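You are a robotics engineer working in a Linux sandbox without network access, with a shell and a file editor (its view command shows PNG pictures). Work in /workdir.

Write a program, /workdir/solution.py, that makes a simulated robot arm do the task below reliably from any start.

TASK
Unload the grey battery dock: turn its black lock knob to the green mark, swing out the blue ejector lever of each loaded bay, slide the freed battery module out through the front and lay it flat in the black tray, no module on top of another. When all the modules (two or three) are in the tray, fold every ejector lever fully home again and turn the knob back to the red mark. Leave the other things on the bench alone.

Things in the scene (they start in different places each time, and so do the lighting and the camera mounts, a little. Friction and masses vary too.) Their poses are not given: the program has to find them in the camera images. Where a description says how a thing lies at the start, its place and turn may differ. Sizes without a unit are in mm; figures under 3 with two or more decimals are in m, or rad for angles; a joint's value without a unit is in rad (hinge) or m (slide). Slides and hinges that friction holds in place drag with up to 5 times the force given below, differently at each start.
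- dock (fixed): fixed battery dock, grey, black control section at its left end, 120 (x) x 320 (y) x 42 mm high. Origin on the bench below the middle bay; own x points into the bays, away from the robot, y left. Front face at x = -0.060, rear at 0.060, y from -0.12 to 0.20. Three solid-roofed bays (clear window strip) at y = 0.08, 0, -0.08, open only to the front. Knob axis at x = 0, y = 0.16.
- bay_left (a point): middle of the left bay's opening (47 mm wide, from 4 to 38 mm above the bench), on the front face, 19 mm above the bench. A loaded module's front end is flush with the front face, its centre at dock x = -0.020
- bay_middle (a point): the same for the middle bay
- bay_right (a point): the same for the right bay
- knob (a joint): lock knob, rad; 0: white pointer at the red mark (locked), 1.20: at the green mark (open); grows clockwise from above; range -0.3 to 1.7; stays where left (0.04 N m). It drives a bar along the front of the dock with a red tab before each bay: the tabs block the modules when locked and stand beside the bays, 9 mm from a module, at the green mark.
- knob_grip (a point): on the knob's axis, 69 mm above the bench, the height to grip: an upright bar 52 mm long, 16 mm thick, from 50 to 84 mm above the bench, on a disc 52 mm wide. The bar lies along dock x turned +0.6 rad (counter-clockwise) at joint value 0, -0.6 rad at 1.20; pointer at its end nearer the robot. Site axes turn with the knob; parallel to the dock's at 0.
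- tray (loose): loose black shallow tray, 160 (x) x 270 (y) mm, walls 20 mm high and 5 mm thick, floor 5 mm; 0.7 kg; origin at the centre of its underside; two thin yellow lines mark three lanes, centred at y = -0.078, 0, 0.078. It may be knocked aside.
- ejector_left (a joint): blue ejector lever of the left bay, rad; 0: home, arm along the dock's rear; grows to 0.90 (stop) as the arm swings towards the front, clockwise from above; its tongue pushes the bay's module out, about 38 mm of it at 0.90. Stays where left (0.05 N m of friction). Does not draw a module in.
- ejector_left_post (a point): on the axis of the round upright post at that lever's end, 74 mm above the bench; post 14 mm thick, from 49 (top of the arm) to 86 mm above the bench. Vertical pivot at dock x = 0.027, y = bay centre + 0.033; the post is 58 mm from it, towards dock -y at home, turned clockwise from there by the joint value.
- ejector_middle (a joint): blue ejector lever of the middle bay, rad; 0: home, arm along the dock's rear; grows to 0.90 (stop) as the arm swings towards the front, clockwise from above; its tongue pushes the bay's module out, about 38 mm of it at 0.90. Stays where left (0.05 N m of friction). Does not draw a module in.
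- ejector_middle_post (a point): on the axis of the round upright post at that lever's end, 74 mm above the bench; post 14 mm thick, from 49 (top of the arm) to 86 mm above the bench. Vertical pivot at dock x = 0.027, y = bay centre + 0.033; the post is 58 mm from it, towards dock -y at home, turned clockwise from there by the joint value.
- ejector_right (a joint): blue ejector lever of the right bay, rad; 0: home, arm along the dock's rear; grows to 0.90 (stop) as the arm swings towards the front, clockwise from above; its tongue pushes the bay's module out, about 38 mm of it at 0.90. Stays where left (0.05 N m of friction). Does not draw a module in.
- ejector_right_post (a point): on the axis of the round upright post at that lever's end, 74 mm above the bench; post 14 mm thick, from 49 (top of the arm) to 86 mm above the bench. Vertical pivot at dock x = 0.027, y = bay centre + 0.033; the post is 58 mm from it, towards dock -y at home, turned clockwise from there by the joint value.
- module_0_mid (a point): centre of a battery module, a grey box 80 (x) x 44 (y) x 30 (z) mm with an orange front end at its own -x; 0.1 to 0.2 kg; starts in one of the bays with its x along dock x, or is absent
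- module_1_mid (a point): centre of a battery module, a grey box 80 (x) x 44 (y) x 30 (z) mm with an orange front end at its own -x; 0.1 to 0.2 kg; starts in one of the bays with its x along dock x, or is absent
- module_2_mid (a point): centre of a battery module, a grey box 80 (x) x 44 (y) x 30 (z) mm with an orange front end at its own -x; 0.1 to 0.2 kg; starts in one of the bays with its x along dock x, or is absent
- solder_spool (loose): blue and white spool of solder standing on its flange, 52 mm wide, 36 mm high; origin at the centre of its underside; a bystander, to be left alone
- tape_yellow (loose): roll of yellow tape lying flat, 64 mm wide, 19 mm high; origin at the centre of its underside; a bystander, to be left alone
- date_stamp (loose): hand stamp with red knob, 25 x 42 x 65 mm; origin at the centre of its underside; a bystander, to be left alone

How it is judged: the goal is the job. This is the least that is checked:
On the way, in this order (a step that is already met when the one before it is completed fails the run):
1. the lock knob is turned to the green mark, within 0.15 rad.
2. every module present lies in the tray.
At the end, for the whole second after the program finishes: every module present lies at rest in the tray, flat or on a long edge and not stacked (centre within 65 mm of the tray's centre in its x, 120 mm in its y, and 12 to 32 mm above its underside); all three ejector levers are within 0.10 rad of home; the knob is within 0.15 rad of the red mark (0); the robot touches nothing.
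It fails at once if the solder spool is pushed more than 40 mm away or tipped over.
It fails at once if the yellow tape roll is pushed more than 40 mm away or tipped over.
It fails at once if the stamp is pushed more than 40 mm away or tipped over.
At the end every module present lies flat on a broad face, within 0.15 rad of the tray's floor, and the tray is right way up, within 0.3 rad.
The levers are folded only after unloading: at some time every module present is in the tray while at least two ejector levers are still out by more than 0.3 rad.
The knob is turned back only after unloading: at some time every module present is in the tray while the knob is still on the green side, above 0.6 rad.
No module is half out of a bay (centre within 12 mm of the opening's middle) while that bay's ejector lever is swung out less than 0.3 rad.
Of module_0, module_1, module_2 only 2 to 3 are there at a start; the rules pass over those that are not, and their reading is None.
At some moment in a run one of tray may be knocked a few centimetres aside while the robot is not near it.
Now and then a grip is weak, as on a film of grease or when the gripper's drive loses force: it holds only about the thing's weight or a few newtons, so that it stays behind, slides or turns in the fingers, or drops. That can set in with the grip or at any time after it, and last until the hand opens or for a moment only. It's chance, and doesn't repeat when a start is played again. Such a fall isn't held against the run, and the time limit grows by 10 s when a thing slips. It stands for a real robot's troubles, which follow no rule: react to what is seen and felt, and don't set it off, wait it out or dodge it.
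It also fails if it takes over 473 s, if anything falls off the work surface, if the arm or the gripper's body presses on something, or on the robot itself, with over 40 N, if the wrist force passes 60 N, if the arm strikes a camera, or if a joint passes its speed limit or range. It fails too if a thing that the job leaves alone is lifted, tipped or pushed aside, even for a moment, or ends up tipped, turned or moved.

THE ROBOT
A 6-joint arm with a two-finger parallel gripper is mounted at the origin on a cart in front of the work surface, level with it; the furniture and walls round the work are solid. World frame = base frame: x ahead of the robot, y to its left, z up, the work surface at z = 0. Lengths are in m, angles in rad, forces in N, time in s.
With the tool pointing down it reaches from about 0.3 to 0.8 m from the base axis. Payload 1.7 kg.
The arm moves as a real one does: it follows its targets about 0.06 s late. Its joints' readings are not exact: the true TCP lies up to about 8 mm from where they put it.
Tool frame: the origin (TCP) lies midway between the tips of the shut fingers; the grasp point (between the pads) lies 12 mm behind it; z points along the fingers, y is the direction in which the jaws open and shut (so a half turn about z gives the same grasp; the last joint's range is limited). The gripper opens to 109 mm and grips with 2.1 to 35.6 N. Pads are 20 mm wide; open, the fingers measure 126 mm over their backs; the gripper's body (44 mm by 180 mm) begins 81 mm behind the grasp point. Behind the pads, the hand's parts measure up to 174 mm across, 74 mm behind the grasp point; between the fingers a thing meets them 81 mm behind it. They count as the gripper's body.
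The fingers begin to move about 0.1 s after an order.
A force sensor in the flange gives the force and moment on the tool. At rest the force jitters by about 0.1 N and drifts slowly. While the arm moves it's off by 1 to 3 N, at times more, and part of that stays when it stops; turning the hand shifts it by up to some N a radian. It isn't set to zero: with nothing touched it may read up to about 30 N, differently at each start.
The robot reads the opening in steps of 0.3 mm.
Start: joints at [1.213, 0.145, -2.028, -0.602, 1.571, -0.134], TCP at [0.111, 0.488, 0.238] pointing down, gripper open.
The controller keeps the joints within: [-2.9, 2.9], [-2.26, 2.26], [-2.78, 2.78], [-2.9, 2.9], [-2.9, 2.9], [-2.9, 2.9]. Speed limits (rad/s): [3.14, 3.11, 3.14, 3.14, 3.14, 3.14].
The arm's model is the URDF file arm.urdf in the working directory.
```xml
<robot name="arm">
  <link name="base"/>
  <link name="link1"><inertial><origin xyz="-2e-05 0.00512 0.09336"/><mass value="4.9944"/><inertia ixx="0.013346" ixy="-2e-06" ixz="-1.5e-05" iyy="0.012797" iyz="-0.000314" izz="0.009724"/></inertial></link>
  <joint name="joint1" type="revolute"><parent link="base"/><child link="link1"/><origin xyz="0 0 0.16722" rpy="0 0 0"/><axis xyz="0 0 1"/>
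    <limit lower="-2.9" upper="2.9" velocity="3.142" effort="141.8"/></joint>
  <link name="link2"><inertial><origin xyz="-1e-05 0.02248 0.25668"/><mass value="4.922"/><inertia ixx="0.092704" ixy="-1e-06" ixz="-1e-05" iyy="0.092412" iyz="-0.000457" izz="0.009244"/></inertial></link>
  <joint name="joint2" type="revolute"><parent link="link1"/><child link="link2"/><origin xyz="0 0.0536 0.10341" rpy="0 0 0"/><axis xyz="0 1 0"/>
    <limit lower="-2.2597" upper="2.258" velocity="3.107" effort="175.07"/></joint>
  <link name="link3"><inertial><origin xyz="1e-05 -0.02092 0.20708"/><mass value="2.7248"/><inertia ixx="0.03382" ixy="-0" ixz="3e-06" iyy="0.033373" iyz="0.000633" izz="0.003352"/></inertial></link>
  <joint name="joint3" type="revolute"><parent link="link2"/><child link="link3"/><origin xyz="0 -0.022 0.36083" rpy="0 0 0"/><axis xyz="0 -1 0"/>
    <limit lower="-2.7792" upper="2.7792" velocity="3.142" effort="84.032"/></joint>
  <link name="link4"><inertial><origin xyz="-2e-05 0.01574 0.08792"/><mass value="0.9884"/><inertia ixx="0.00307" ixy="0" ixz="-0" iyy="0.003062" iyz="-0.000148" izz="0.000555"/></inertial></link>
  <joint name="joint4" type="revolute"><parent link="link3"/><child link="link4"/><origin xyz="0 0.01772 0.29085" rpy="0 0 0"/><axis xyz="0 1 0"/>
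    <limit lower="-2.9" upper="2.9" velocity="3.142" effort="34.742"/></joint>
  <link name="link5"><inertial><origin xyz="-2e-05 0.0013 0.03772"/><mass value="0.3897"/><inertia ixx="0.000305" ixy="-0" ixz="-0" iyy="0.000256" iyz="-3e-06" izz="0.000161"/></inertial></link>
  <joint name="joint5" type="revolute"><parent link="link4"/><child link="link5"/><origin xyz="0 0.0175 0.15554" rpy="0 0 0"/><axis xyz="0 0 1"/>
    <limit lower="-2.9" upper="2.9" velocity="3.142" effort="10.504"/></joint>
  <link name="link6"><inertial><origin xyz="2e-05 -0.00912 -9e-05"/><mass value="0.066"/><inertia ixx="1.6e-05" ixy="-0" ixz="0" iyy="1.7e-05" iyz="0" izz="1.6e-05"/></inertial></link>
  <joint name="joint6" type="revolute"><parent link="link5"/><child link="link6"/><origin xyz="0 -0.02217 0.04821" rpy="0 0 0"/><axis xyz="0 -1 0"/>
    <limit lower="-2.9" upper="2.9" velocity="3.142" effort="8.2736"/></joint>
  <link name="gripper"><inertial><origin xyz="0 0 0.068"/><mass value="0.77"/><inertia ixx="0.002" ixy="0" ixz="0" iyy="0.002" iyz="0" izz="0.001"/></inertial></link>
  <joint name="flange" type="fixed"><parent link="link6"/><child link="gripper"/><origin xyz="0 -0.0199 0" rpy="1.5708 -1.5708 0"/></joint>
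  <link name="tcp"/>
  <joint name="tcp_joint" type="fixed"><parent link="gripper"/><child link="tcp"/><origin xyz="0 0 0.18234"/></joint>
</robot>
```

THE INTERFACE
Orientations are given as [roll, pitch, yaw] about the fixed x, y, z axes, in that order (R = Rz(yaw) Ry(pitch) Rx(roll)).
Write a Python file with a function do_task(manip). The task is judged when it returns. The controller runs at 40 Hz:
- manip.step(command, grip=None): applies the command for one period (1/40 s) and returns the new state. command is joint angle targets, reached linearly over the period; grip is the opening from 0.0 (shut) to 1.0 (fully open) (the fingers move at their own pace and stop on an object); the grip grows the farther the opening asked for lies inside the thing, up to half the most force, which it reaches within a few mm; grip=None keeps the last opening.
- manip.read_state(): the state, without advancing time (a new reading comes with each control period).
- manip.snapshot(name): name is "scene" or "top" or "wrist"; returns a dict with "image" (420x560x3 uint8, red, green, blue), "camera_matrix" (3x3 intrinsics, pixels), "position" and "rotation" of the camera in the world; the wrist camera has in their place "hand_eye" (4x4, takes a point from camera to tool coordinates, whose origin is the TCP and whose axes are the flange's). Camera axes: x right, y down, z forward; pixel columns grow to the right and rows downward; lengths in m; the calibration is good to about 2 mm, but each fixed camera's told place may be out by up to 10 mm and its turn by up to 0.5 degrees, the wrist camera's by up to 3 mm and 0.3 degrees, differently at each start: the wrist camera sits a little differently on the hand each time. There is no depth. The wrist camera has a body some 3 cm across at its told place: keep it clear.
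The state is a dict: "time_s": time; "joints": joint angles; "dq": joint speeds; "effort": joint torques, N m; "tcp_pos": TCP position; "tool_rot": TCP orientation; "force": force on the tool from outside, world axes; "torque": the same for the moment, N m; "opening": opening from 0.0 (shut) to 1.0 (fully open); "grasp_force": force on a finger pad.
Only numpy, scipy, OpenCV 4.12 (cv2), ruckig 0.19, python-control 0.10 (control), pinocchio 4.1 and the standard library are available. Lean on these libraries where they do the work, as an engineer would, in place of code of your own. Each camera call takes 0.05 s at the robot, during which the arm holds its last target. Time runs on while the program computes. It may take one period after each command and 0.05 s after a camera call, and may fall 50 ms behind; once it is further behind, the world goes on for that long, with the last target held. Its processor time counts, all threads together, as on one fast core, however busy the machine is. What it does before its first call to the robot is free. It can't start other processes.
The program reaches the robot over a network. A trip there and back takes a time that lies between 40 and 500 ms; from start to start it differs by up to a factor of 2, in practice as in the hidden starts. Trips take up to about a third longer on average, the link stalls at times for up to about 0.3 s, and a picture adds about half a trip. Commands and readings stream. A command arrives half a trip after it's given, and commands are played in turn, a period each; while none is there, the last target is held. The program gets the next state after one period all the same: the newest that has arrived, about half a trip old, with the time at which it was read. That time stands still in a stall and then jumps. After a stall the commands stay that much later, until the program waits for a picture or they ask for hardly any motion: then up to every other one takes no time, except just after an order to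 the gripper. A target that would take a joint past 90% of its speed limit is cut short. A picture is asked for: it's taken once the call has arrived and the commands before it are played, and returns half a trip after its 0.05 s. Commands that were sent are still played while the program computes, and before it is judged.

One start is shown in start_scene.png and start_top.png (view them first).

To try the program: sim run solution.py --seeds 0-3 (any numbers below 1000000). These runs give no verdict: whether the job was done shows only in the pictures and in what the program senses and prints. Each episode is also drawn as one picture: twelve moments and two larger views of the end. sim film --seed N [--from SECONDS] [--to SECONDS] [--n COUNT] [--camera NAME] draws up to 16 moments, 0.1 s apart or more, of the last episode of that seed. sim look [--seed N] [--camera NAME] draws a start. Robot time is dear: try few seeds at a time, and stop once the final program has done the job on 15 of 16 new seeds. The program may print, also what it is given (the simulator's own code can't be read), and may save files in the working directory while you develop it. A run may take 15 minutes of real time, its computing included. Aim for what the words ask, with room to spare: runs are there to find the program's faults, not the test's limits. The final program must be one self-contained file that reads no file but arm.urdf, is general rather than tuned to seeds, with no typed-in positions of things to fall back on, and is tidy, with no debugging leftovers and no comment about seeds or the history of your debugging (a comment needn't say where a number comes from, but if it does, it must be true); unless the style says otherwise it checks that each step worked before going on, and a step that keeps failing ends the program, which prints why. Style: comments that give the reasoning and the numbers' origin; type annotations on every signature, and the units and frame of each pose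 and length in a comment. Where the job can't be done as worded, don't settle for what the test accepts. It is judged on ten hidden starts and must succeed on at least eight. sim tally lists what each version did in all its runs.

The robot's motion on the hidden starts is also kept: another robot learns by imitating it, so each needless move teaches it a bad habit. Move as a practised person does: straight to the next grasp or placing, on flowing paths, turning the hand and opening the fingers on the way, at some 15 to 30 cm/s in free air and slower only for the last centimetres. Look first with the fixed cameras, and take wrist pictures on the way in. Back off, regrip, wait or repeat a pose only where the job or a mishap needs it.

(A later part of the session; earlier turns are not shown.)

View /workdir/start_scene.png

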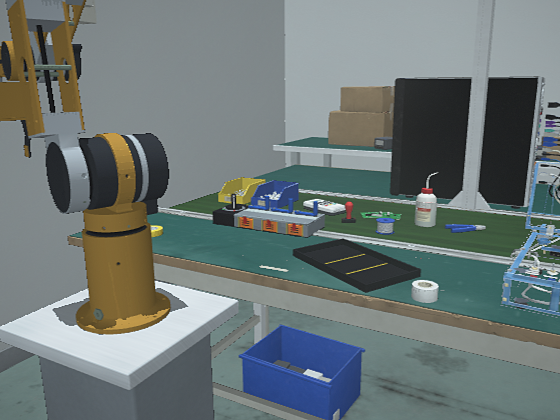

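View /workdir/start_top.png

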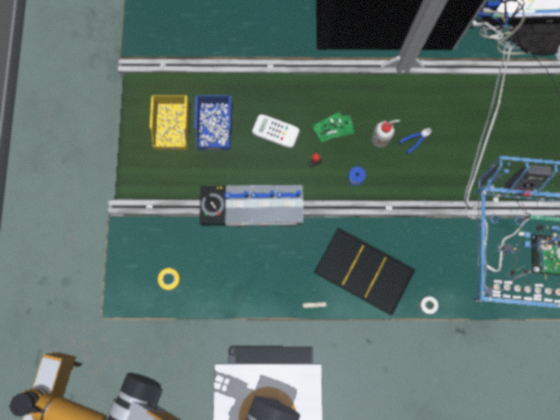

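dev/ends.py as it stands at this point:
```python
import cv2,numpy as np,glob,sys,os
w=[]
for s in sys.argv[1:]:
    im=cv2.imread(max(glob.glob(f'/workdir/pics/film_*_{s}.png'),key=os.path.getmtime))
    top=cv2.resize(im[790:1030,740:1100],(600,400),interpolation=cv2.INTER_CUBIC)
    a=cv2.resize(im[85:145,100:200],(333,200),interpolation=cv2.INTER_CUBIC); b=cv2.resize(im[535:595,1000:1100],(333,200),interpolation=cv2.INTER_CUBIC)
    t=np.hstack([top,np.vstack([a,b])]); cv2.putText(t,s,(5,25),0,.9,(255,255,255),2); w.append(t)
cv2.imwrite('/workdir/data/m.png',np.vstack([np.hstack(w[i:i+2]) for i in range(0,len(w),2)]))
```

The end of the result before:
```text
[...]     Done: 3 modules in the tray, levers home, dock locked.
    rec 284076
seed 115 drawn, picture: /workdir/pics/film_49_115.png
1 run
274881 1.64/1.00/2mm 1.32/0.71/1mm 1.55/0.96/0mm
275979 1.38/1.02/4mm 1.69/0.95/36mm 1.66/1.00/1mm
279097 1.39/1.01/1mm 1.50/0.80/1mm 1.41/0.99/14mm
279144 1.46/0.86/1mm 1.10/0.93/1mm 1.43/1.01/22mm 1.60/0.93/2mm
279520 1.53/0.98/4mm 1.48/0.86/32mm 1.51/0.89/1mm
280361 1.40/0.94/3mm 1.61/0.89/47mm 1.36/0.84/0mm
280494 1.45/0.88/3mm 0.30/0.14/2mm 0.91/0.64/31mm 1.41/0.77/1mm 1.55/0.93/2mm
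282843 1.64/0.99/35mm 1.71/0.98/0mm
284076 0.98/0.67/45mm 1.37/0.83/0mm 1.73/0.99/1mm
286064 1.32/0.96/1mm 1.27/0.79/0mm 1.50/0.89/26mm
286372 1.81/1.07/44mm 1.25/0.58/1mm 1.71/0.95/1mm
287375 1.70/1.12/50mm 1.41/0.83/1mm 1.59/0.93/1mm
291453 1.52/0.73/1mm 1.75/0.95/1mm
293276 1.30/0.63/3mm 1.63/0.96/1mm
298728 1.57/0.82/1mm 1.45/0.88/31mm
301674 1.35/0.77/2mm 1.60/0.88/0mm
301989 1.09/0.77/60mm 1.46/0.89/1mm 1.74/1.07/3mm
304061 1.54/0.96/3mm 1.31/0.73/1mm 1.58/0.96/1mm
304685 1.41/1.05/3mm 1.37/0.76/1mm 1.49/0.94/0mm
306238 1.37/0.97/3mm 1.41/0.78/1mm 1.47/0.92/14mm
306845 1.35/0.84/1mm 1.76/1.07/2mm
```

```bash
cd /workdir; mk(){ (cat solution.py dev/rec.py; echo "SCEN=$2"; cat dev/inj.py) > dev/$1.py; }
mk iB '{1:[(20,44.12),(.8,0)],2:[(8,47),(22,0)],3:[(.7,48),(.75,0)]}'; sim run dev/iB.py --seeds 20 | grep -v drawn;  (cat solution.py dev/rec.py; echo "STAND={1:0,3:1}"; cat dev/inj2.py) > dev/iC.py; sim run dev/iC.py --seeds 21 | grep -v drawn
```

```text
seed 20: ran (56.41 s, 0.97 s of it while the program computed)
  peaks (forces smoothed over 0.04 s; joint_speed as a share of its limit): {'wrist_N': 24.19, 'joint_speed': 0.47}
  printed:
      inject [(20, 44.12), (0.8, 0)] N 87
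      t=22.4 lies True [0.    0.001 0.02 ] 0.0 tray [ 0.407 -0.213] 0.33
      inject [(8, 47), (22, 0)] N 99
    The module slipped out of the fingers.
      t=29.5 fallen (array([0.556, 0.097, 0.022]), array([ 0., -1., -0.]), 804)
      t=29.5 lies False [0.238 0.242 0.019] 0.0 tray [ 0.407 -0.213] 0.33
    Unloading the bay at dock y = +0.08: not achieved yet.
      inject [(0.7, 48), (0.75, 0)] N 97
    The module slipped out of the fingers.
      t=36.1 fallen (array([ 0.433, -0.039,  0.015]), array([0., 0., 1.]), 1985)
      t=36.1 lies False [0.078 0.158 0.015] 0.0 tray [ 0.41  -0.214] 0.33
    Unloading the bay at dock y = +0.08: not achieved yet.
      t=43.1 lies True [0.001 0.078 0.02 ] 0.0 tray [ 0.409 -0.214] 0.33
      levers [ 0.018 -0.002 -0.002] knob -0.002 err [2, 11, -12, -4, 3, -3, -2, 1, 0, 0, 0, 2, 2, 1]
    Done: 2 modules in the tray, levers home, dock locked.
    rec 310492
1 run
seed 21: ran (87.23 s, 1.31 s of it while the program computed)
  peaks (forces smoothed over 0.04 s; joint_speed as a share of its limit): {'wrist_N': 28.16, 'joint_speed': 0.68}
  printed:
      stand 0 [ 0.39 -0.28  0.02  0.   -0.6  -1.52] [ 0.39 -0.28  0.03  0.    0.85 -1.52]
      t=33.9 fallen (array([ 0.393, -0.288,  0.027]), array([ 0., -1., -0.]), 1216)
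      t=33.9 lies False [-0.002 -0.006  0.027] 1.57 tray [ 0.394 -0.283] 0.04
    Unloading the bay at dock y = +0.00: not achieved yet.
      t=43.0 fallen (array([ 0.393, -0.283,  0.02 ]), array([ 0.,  0., -1.]), 2247)
      t=43.0 lies True [-0.002 -0.     0.02 ] 0.0 tray [ 0.394 -0.283] 0.04
      stand 1 [ 0.37 -0.25  0.02  0.   -0.6   0.04] [ 0.37 -0.25  0.05  0.    0.85  0.04]
      t=65.2 fallen (array([ 0.376, -0.245,  0.045]), array([-1.,  0.,  0.]), 4038)
      t=65.2 lies False [0.012 0.077 0.045] 1.57 tray [ 0.367 -0.323] 0.04
    Unloading the bay at dock y = +0.08: not achieved yet.
      t=68.5 in_hand (array([-0.0133,  0.    ,  0.0121]), -1.18, np.float64(1.13))
    The module has shifted in the fingers.
      t=73.8 fallen (array([ 0.366, -0.246,  0.02 ]), array([ 0.,  0., -1.]), 2289)
      t=73.8 lies True [0.002 0.077 0.02 ] 0.0 tray [ 0.367 -0.323] 0.04
      levers [0.015 0.033 0.023] knob -0.002 err [-10, -11, 15, -4, 5, -1, 0, 2, -1, 0, 0, 3, 0, 0]
    Done: 2 modules in the tray, levers home, dock locked.
    rec 302821
1 run
```

```bash
cd /workdir; for r in 200-203 204-207 208-211 212-215; do sim run solution.py --seeds $r | grep -v -e drawn -e printed; done; python3 dev/ends.py 200 201 202 203 204 205 206 207; cp data/m.png data/z.png; python3 dev/ends.py 208 209 210 211 212 213 214 215; sim tally solution.py | tail -1
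```

View /workdir/data/z.png

View /workdir/data/m.png

```text
seed 200: ran (45.78 s, 0.3 s of it while the program computed)
  peaks (forces smoothed over 0.04 s; joint_speed as a share of its limit): {'wrist_N': 27.17, 'joint_speed': 0.37}
    Done: 2 modules in the tray, levers home, dock locked.
seed 201: ran (58.71 s, 0.47 s of it while the program computed)
  peaks (forces smoothed over 0.04 s; joint_speed as a share of its limit): {'wrist_N': 18.27, 'joint_speed': 0.37}
    Done: 3 modules in the tray, levers home, dock locked.
seed 202: ran (57.56 s, 0.61 s of it while the program computed)
  peaks (forces smoothed over 0.04 s; joint_speed as a share of its limit): {'wrist_N': 16.78, 'joint_speed': 0.37}
    Done: 3 modules in the tray, levers home, dock locked.
seed 203: ran (59.59 s, 0.42 s of it while the program computed)
  peaks (forces smoothed over 0.04 s; joint_speed as a share of its limit): {'wrist_N': 17.98, 'joint_speed': 0.49}
    Done: 3 modules in the tray, levers home, dock locked.
4 run
seed 204: ran (45.29 s, 0.26 s of it while the program computed)
  peaks (forces smoothed over 0.04 s; joint_speed as a share of its limit): {'wrist_N': 27.31, 'joint_speed': 0.44}
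    Done: 2 modules in the tray, levers home, dock locked.
seed 205: ran (58.12 s, 0.67 s of it while the program computed)
  peaks (forces smoothed over 0.04 s; joint_speed as a share of its limit): {'wrist_N': 10.48, 'joint_speed': 0.45}
    Done: 3 modules in the tray, levers home, dock locked.
seed 206: ran (42.63 s, 0.28 s of it while the program computed)
  peaks (forces smoothed over 0.04 s; joint_speed as a share of its limit): {'wrist_N': 27.35, 'joint_speed': 0.37}
    Done: 2 modules in the tray, levers home, dock locked.
seed 207: ran (48.48 s, 0.38 s of it while the program computed)
  peaks (forces smoothed over 0.04 s; joint_speed as a share of its limit): {'wrist_N': 21.98, 'joint_speed': 0.37}
    Done: 2 modules in the tray, levers home, dock locked.
4 run
seed 208: ran (58.4 s, 0.44 s of it while the program computed)
  peaks (forces smoothed over 0.04 s; joint_speed as a share of its limit): {'wrist_N': 18.91, 'joint_speed': 0.37}
    Done: 3 modules in the tray, levers home, dock locked.
seed 209: ran (58.31 s, 0.47 s of it while the program computed)
  peaks (forces smoothed over 0.04 s; joint_speed as a share of its limit): {'wrist_N': 28.18, 'joint_speed': 0.37}
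    Done: 3 modules in the tray, levers home, dock locked.
seed 210: ran (58.31 s, 0.37 s of it while the program computed)
  peaks (forces smoothed over 0.04 s; joint_speed as a share of its limit): {'wrist_N': 17.8, 'joint_speed': 0.74}
    Done: 3 modules in the tray, levers home, dock locked.
seed 211: ran (60.38 s, 0.55 s of it while the program computed)
  peaks (forces smoothed over 0.04 s; joint_speed as a share of its limit): {'wrist_N': 19.39, 'joint_speed': 0.37}
    Done: 3 modules in the tray, levers home, dock locked.
4 run
seed 212: ran (46.61 s, 0.25 s of it while the program computed)
  peaks (forces smoothed over 0.04 s; joint_speed as a share of its limit): {'wrist_N': 24.04, 'joint_speed': 0.38}
    Done: 2 modules in the tray, levers home, dock locked.
seed 213: ran (62.18 s, 0.51 s of it while the program computed)
  peaks (forces smoothed over 0.04 s; joint_speed as a share of its limit): {'wrist_N': 21.23, 'joint_speed': 0.37}
    Done: 3 modules in the tray, levers home, dock locked.
seed 214: ran (60.4 s, 0.44 s of it while the program computed)
  peaks (forces smoothed over 0.04 s; joint_speed as a share of its limit): {'wrist_N': 19.15, 'joint_speed': 0.38}
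    Done: 3 modules in the tray, levers home, dock locked.
seed 215: ran (57.76 s, 0.46 s of it while the program computed)
  peaks (forces smoothed over 0.04 s; joint_speed as a share of its limit): {'wrist_N': 24.67, 'joint_speed': 0.38}
    The module has shifted in the fingers.
    Done: 3 modules in the tray, levers home, dock locked.
4 run
version 17, solution.py as it stands: 16 runs, on seeds 200-215; peak wrist force 28 N, highest fall 0 mm, largest shift of a thing to be left alone 0 mm
```

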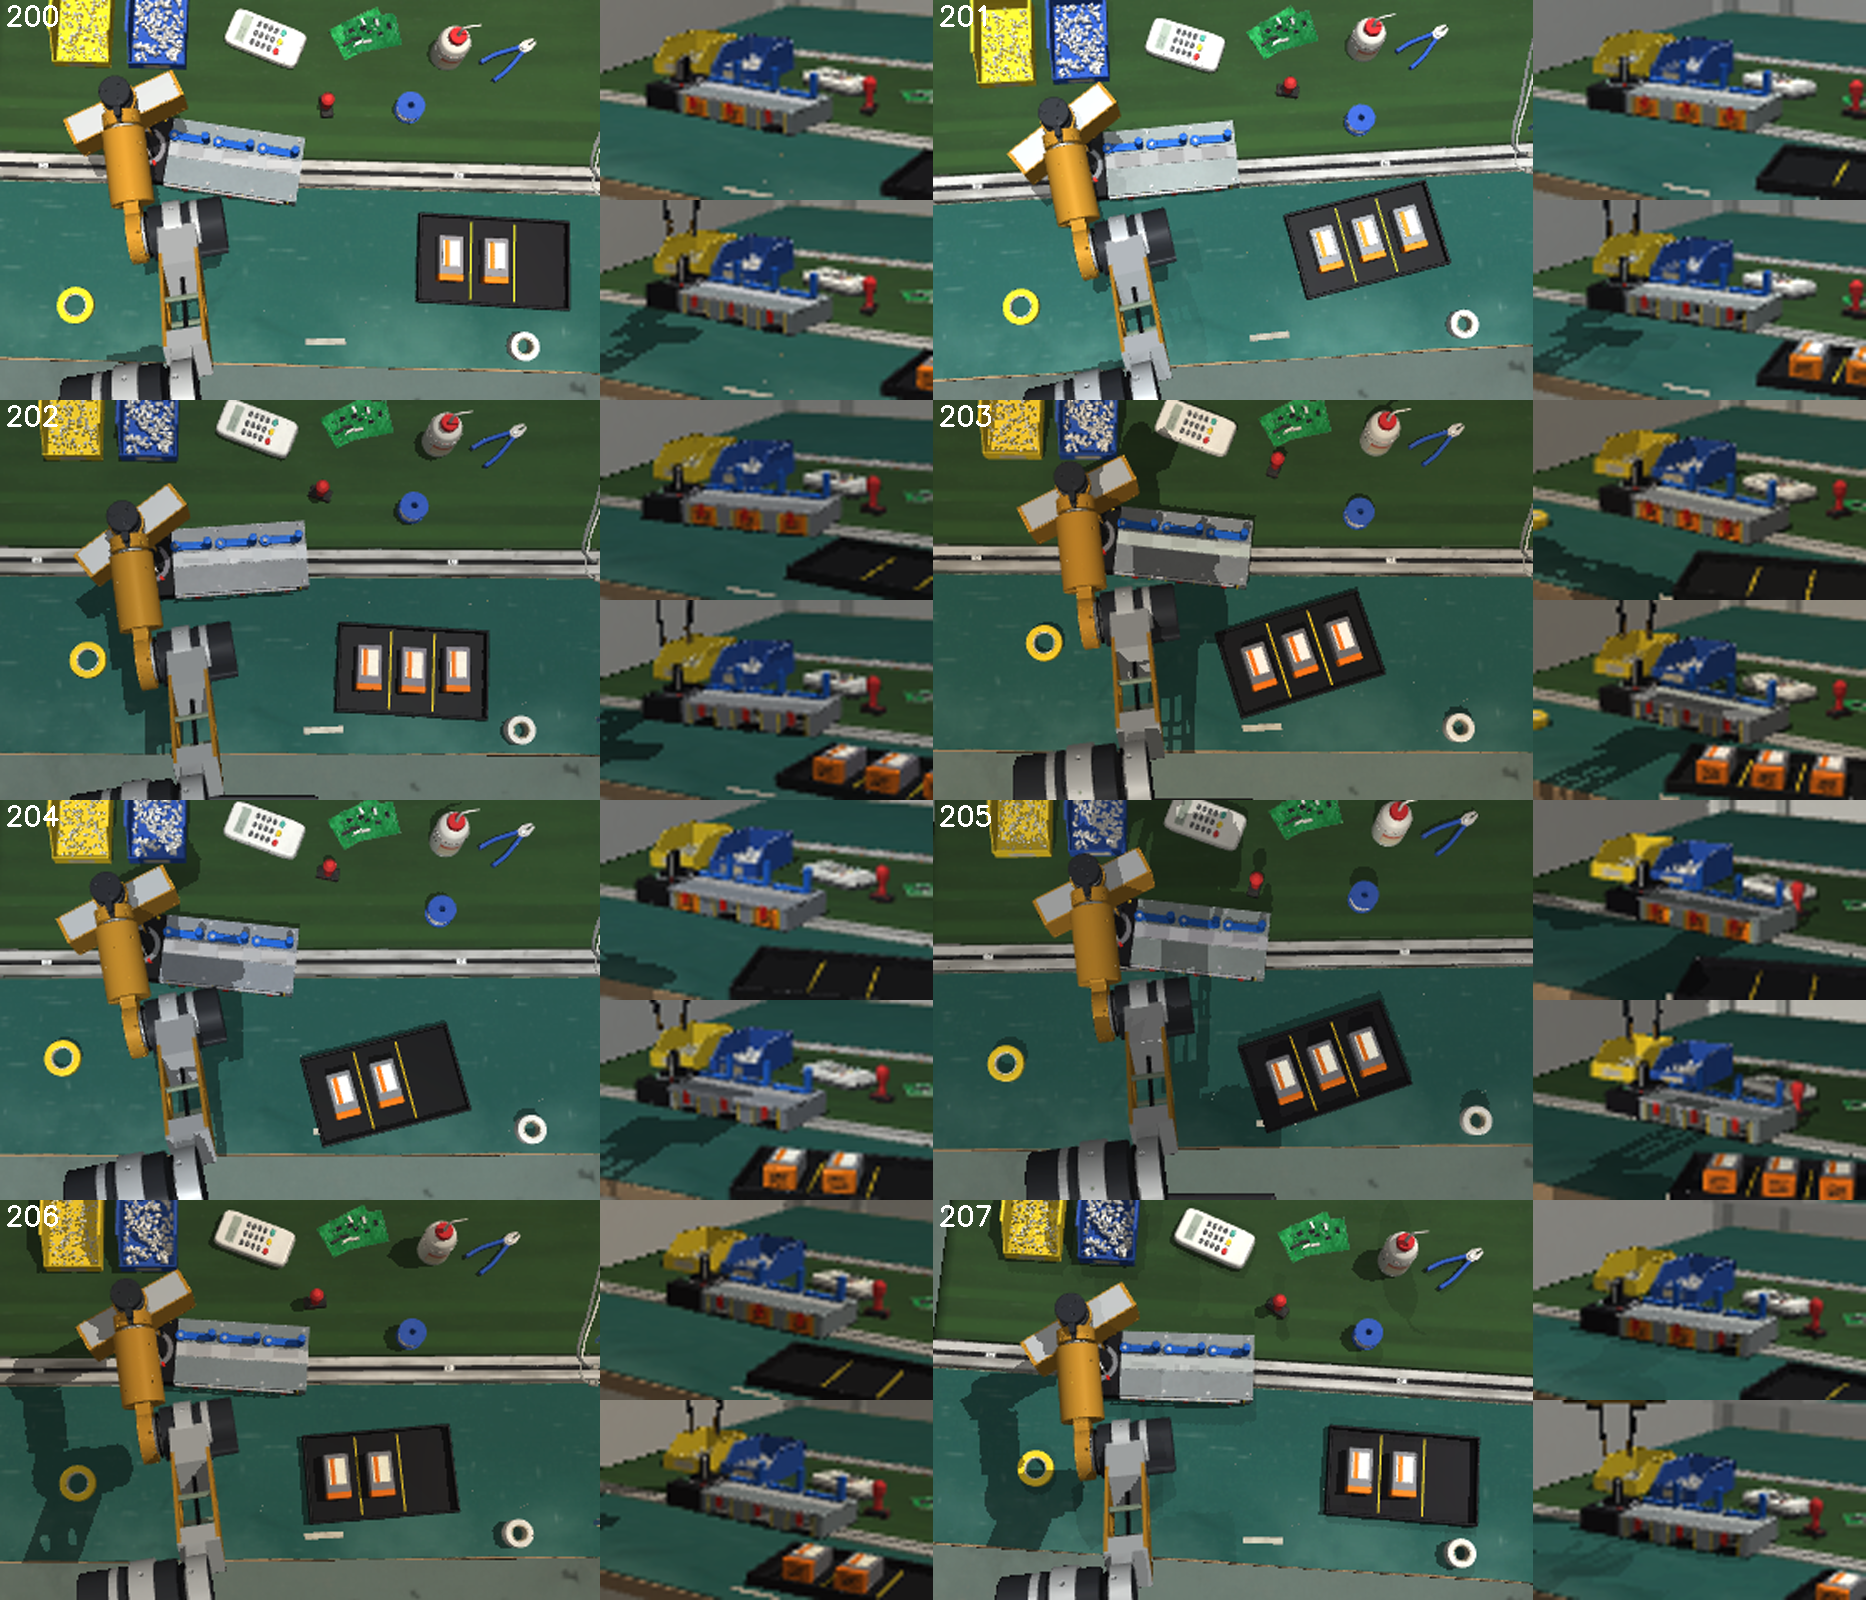

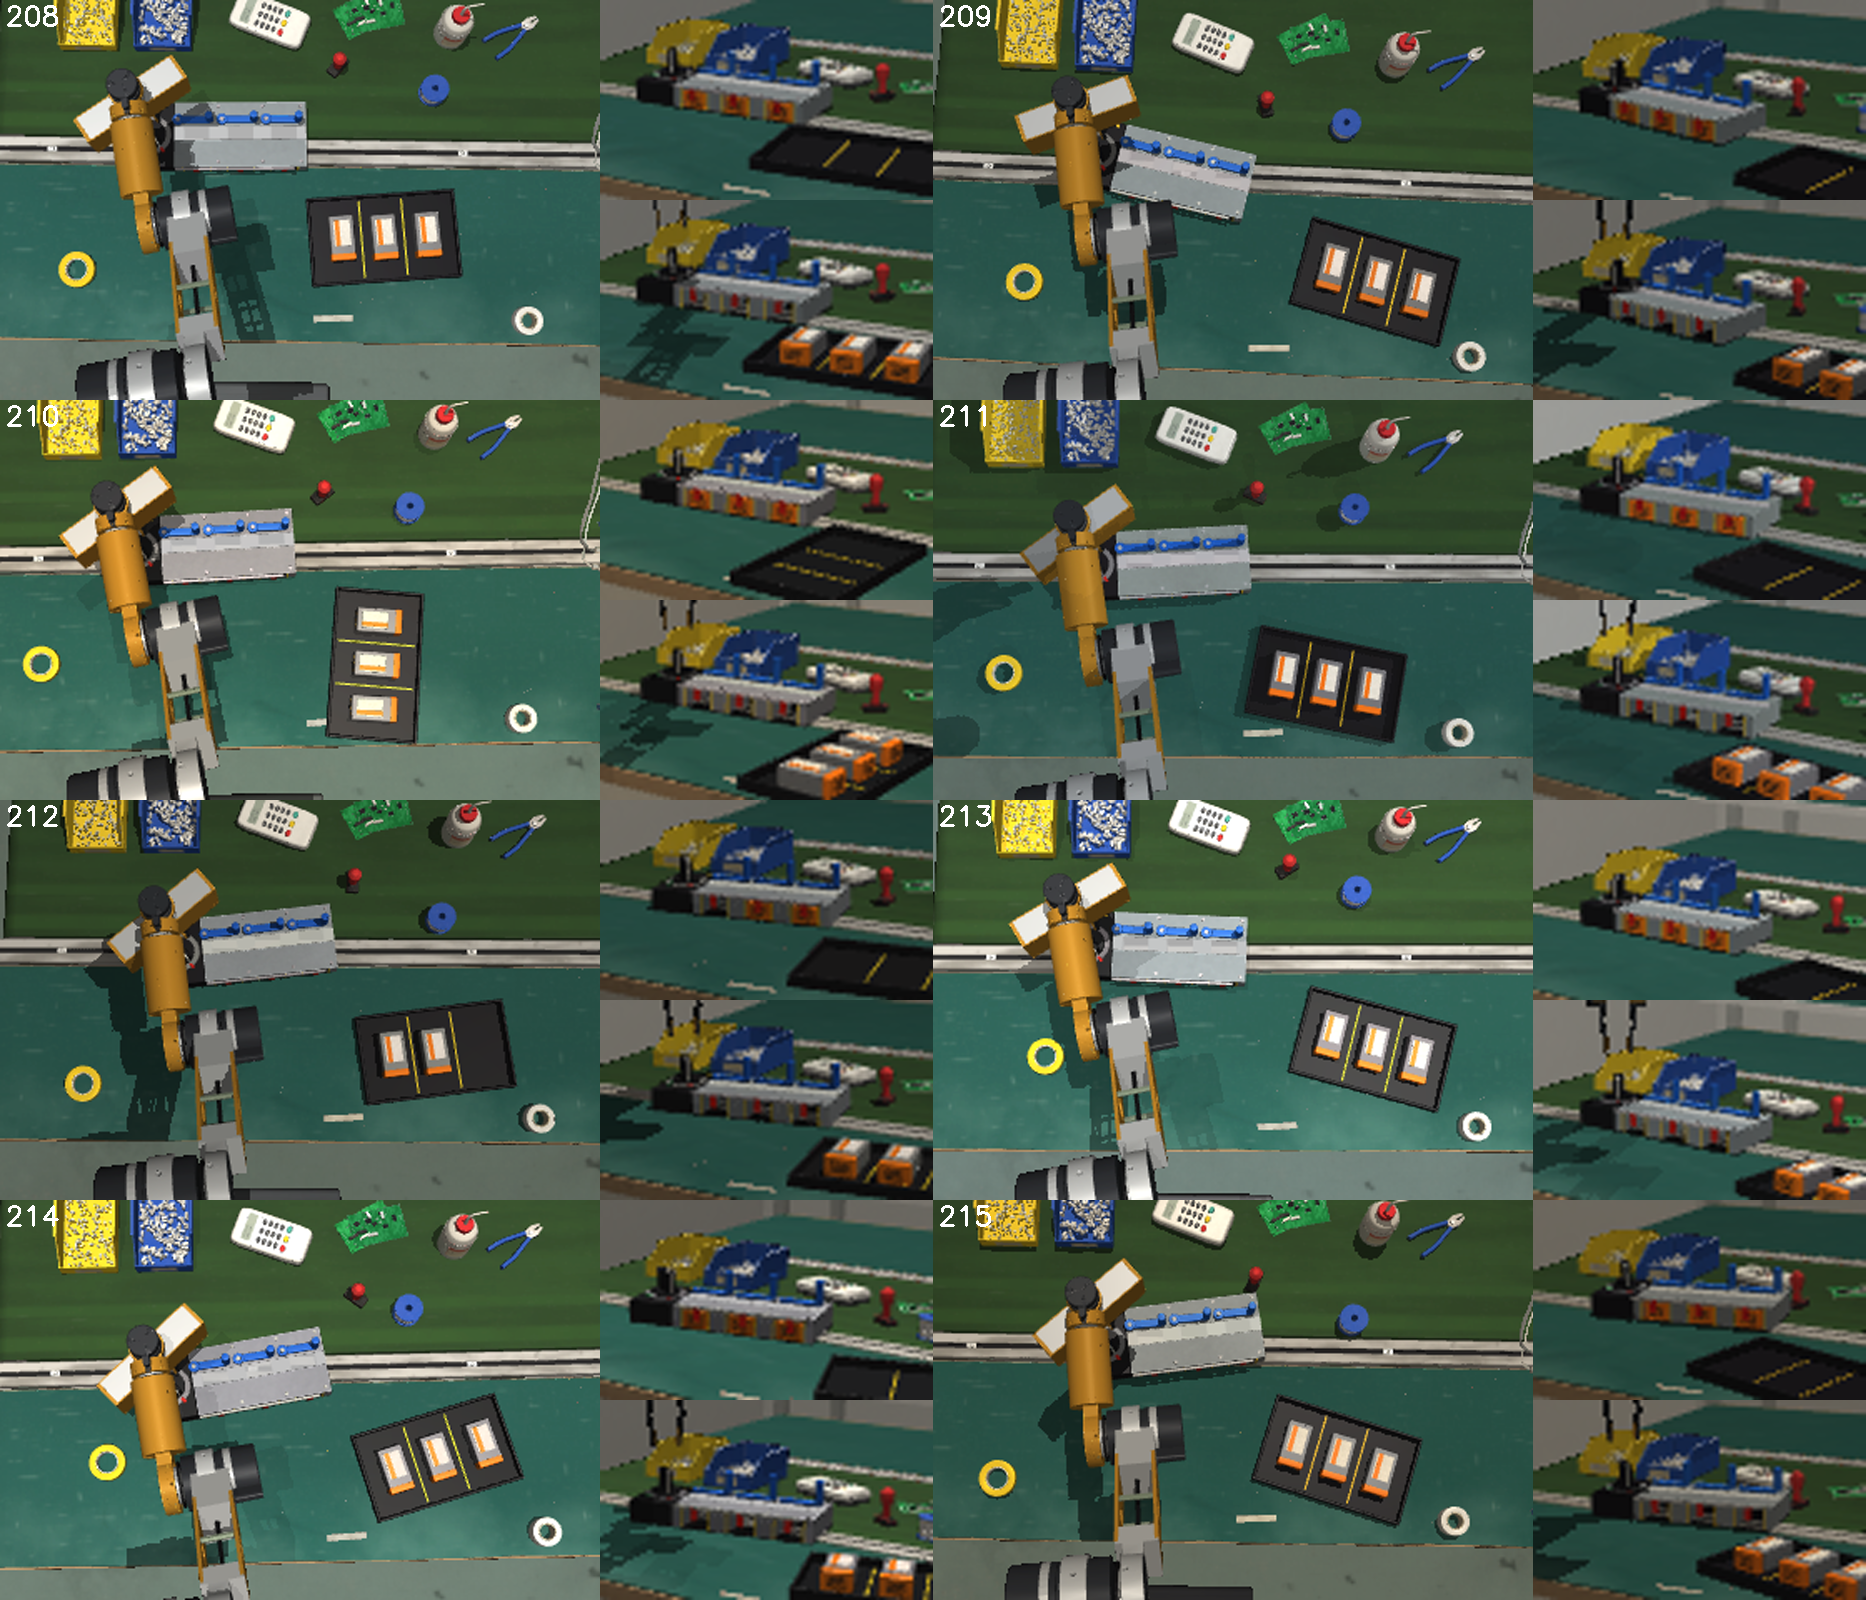

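```bash
cd /workdir; grep -n -i -e seed -e debug -e pickle -e 'open(' -e 'print(' solution.py; python3 - <<'E'
import ast
t=ast.parse(open('solution.py').read())
print([f.name for f in ast.walk(t) if isinstance(f,ast.FunctionDef) and (f.returns is None or any(a.annotation is None and a.arg!='self' for a in f.args.args))])
names=[n.id for n in ast.walk(t) if isinstance(n,ast.Name) and isinstance(n.ctx,ast.Load)]
print([n.id for s in t.body if isinstance(s,ast.Assign) for n in ast.walk(s.targets[0]) if isinstance(n,ast.Name) and n.id not in names])
E
rm -rf data __pycache__ dev/__pycache__; ls
```

```text
857:        print(f"Done: {len(self.stowed)} modules in the tray, levers home, dock locked.")
865:                print(f"{what.capitalize()}: not achieved yet.")
867:                print(f"{what.capitalize()}: {trouble}.")
1031:                print("The module slipped out of the fingers.")
1035:            print(f"Letting go of the module: {trouble}.")
1149:            print("The module slipped out of the fingers.")
1153:            print("The module has shifted in the fingers.")
1242:        print(f"Stopped: {failure}.")
[]
[]
arm.urdf
dev
pics
solution.py
start_scene.png
start_top.png
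```

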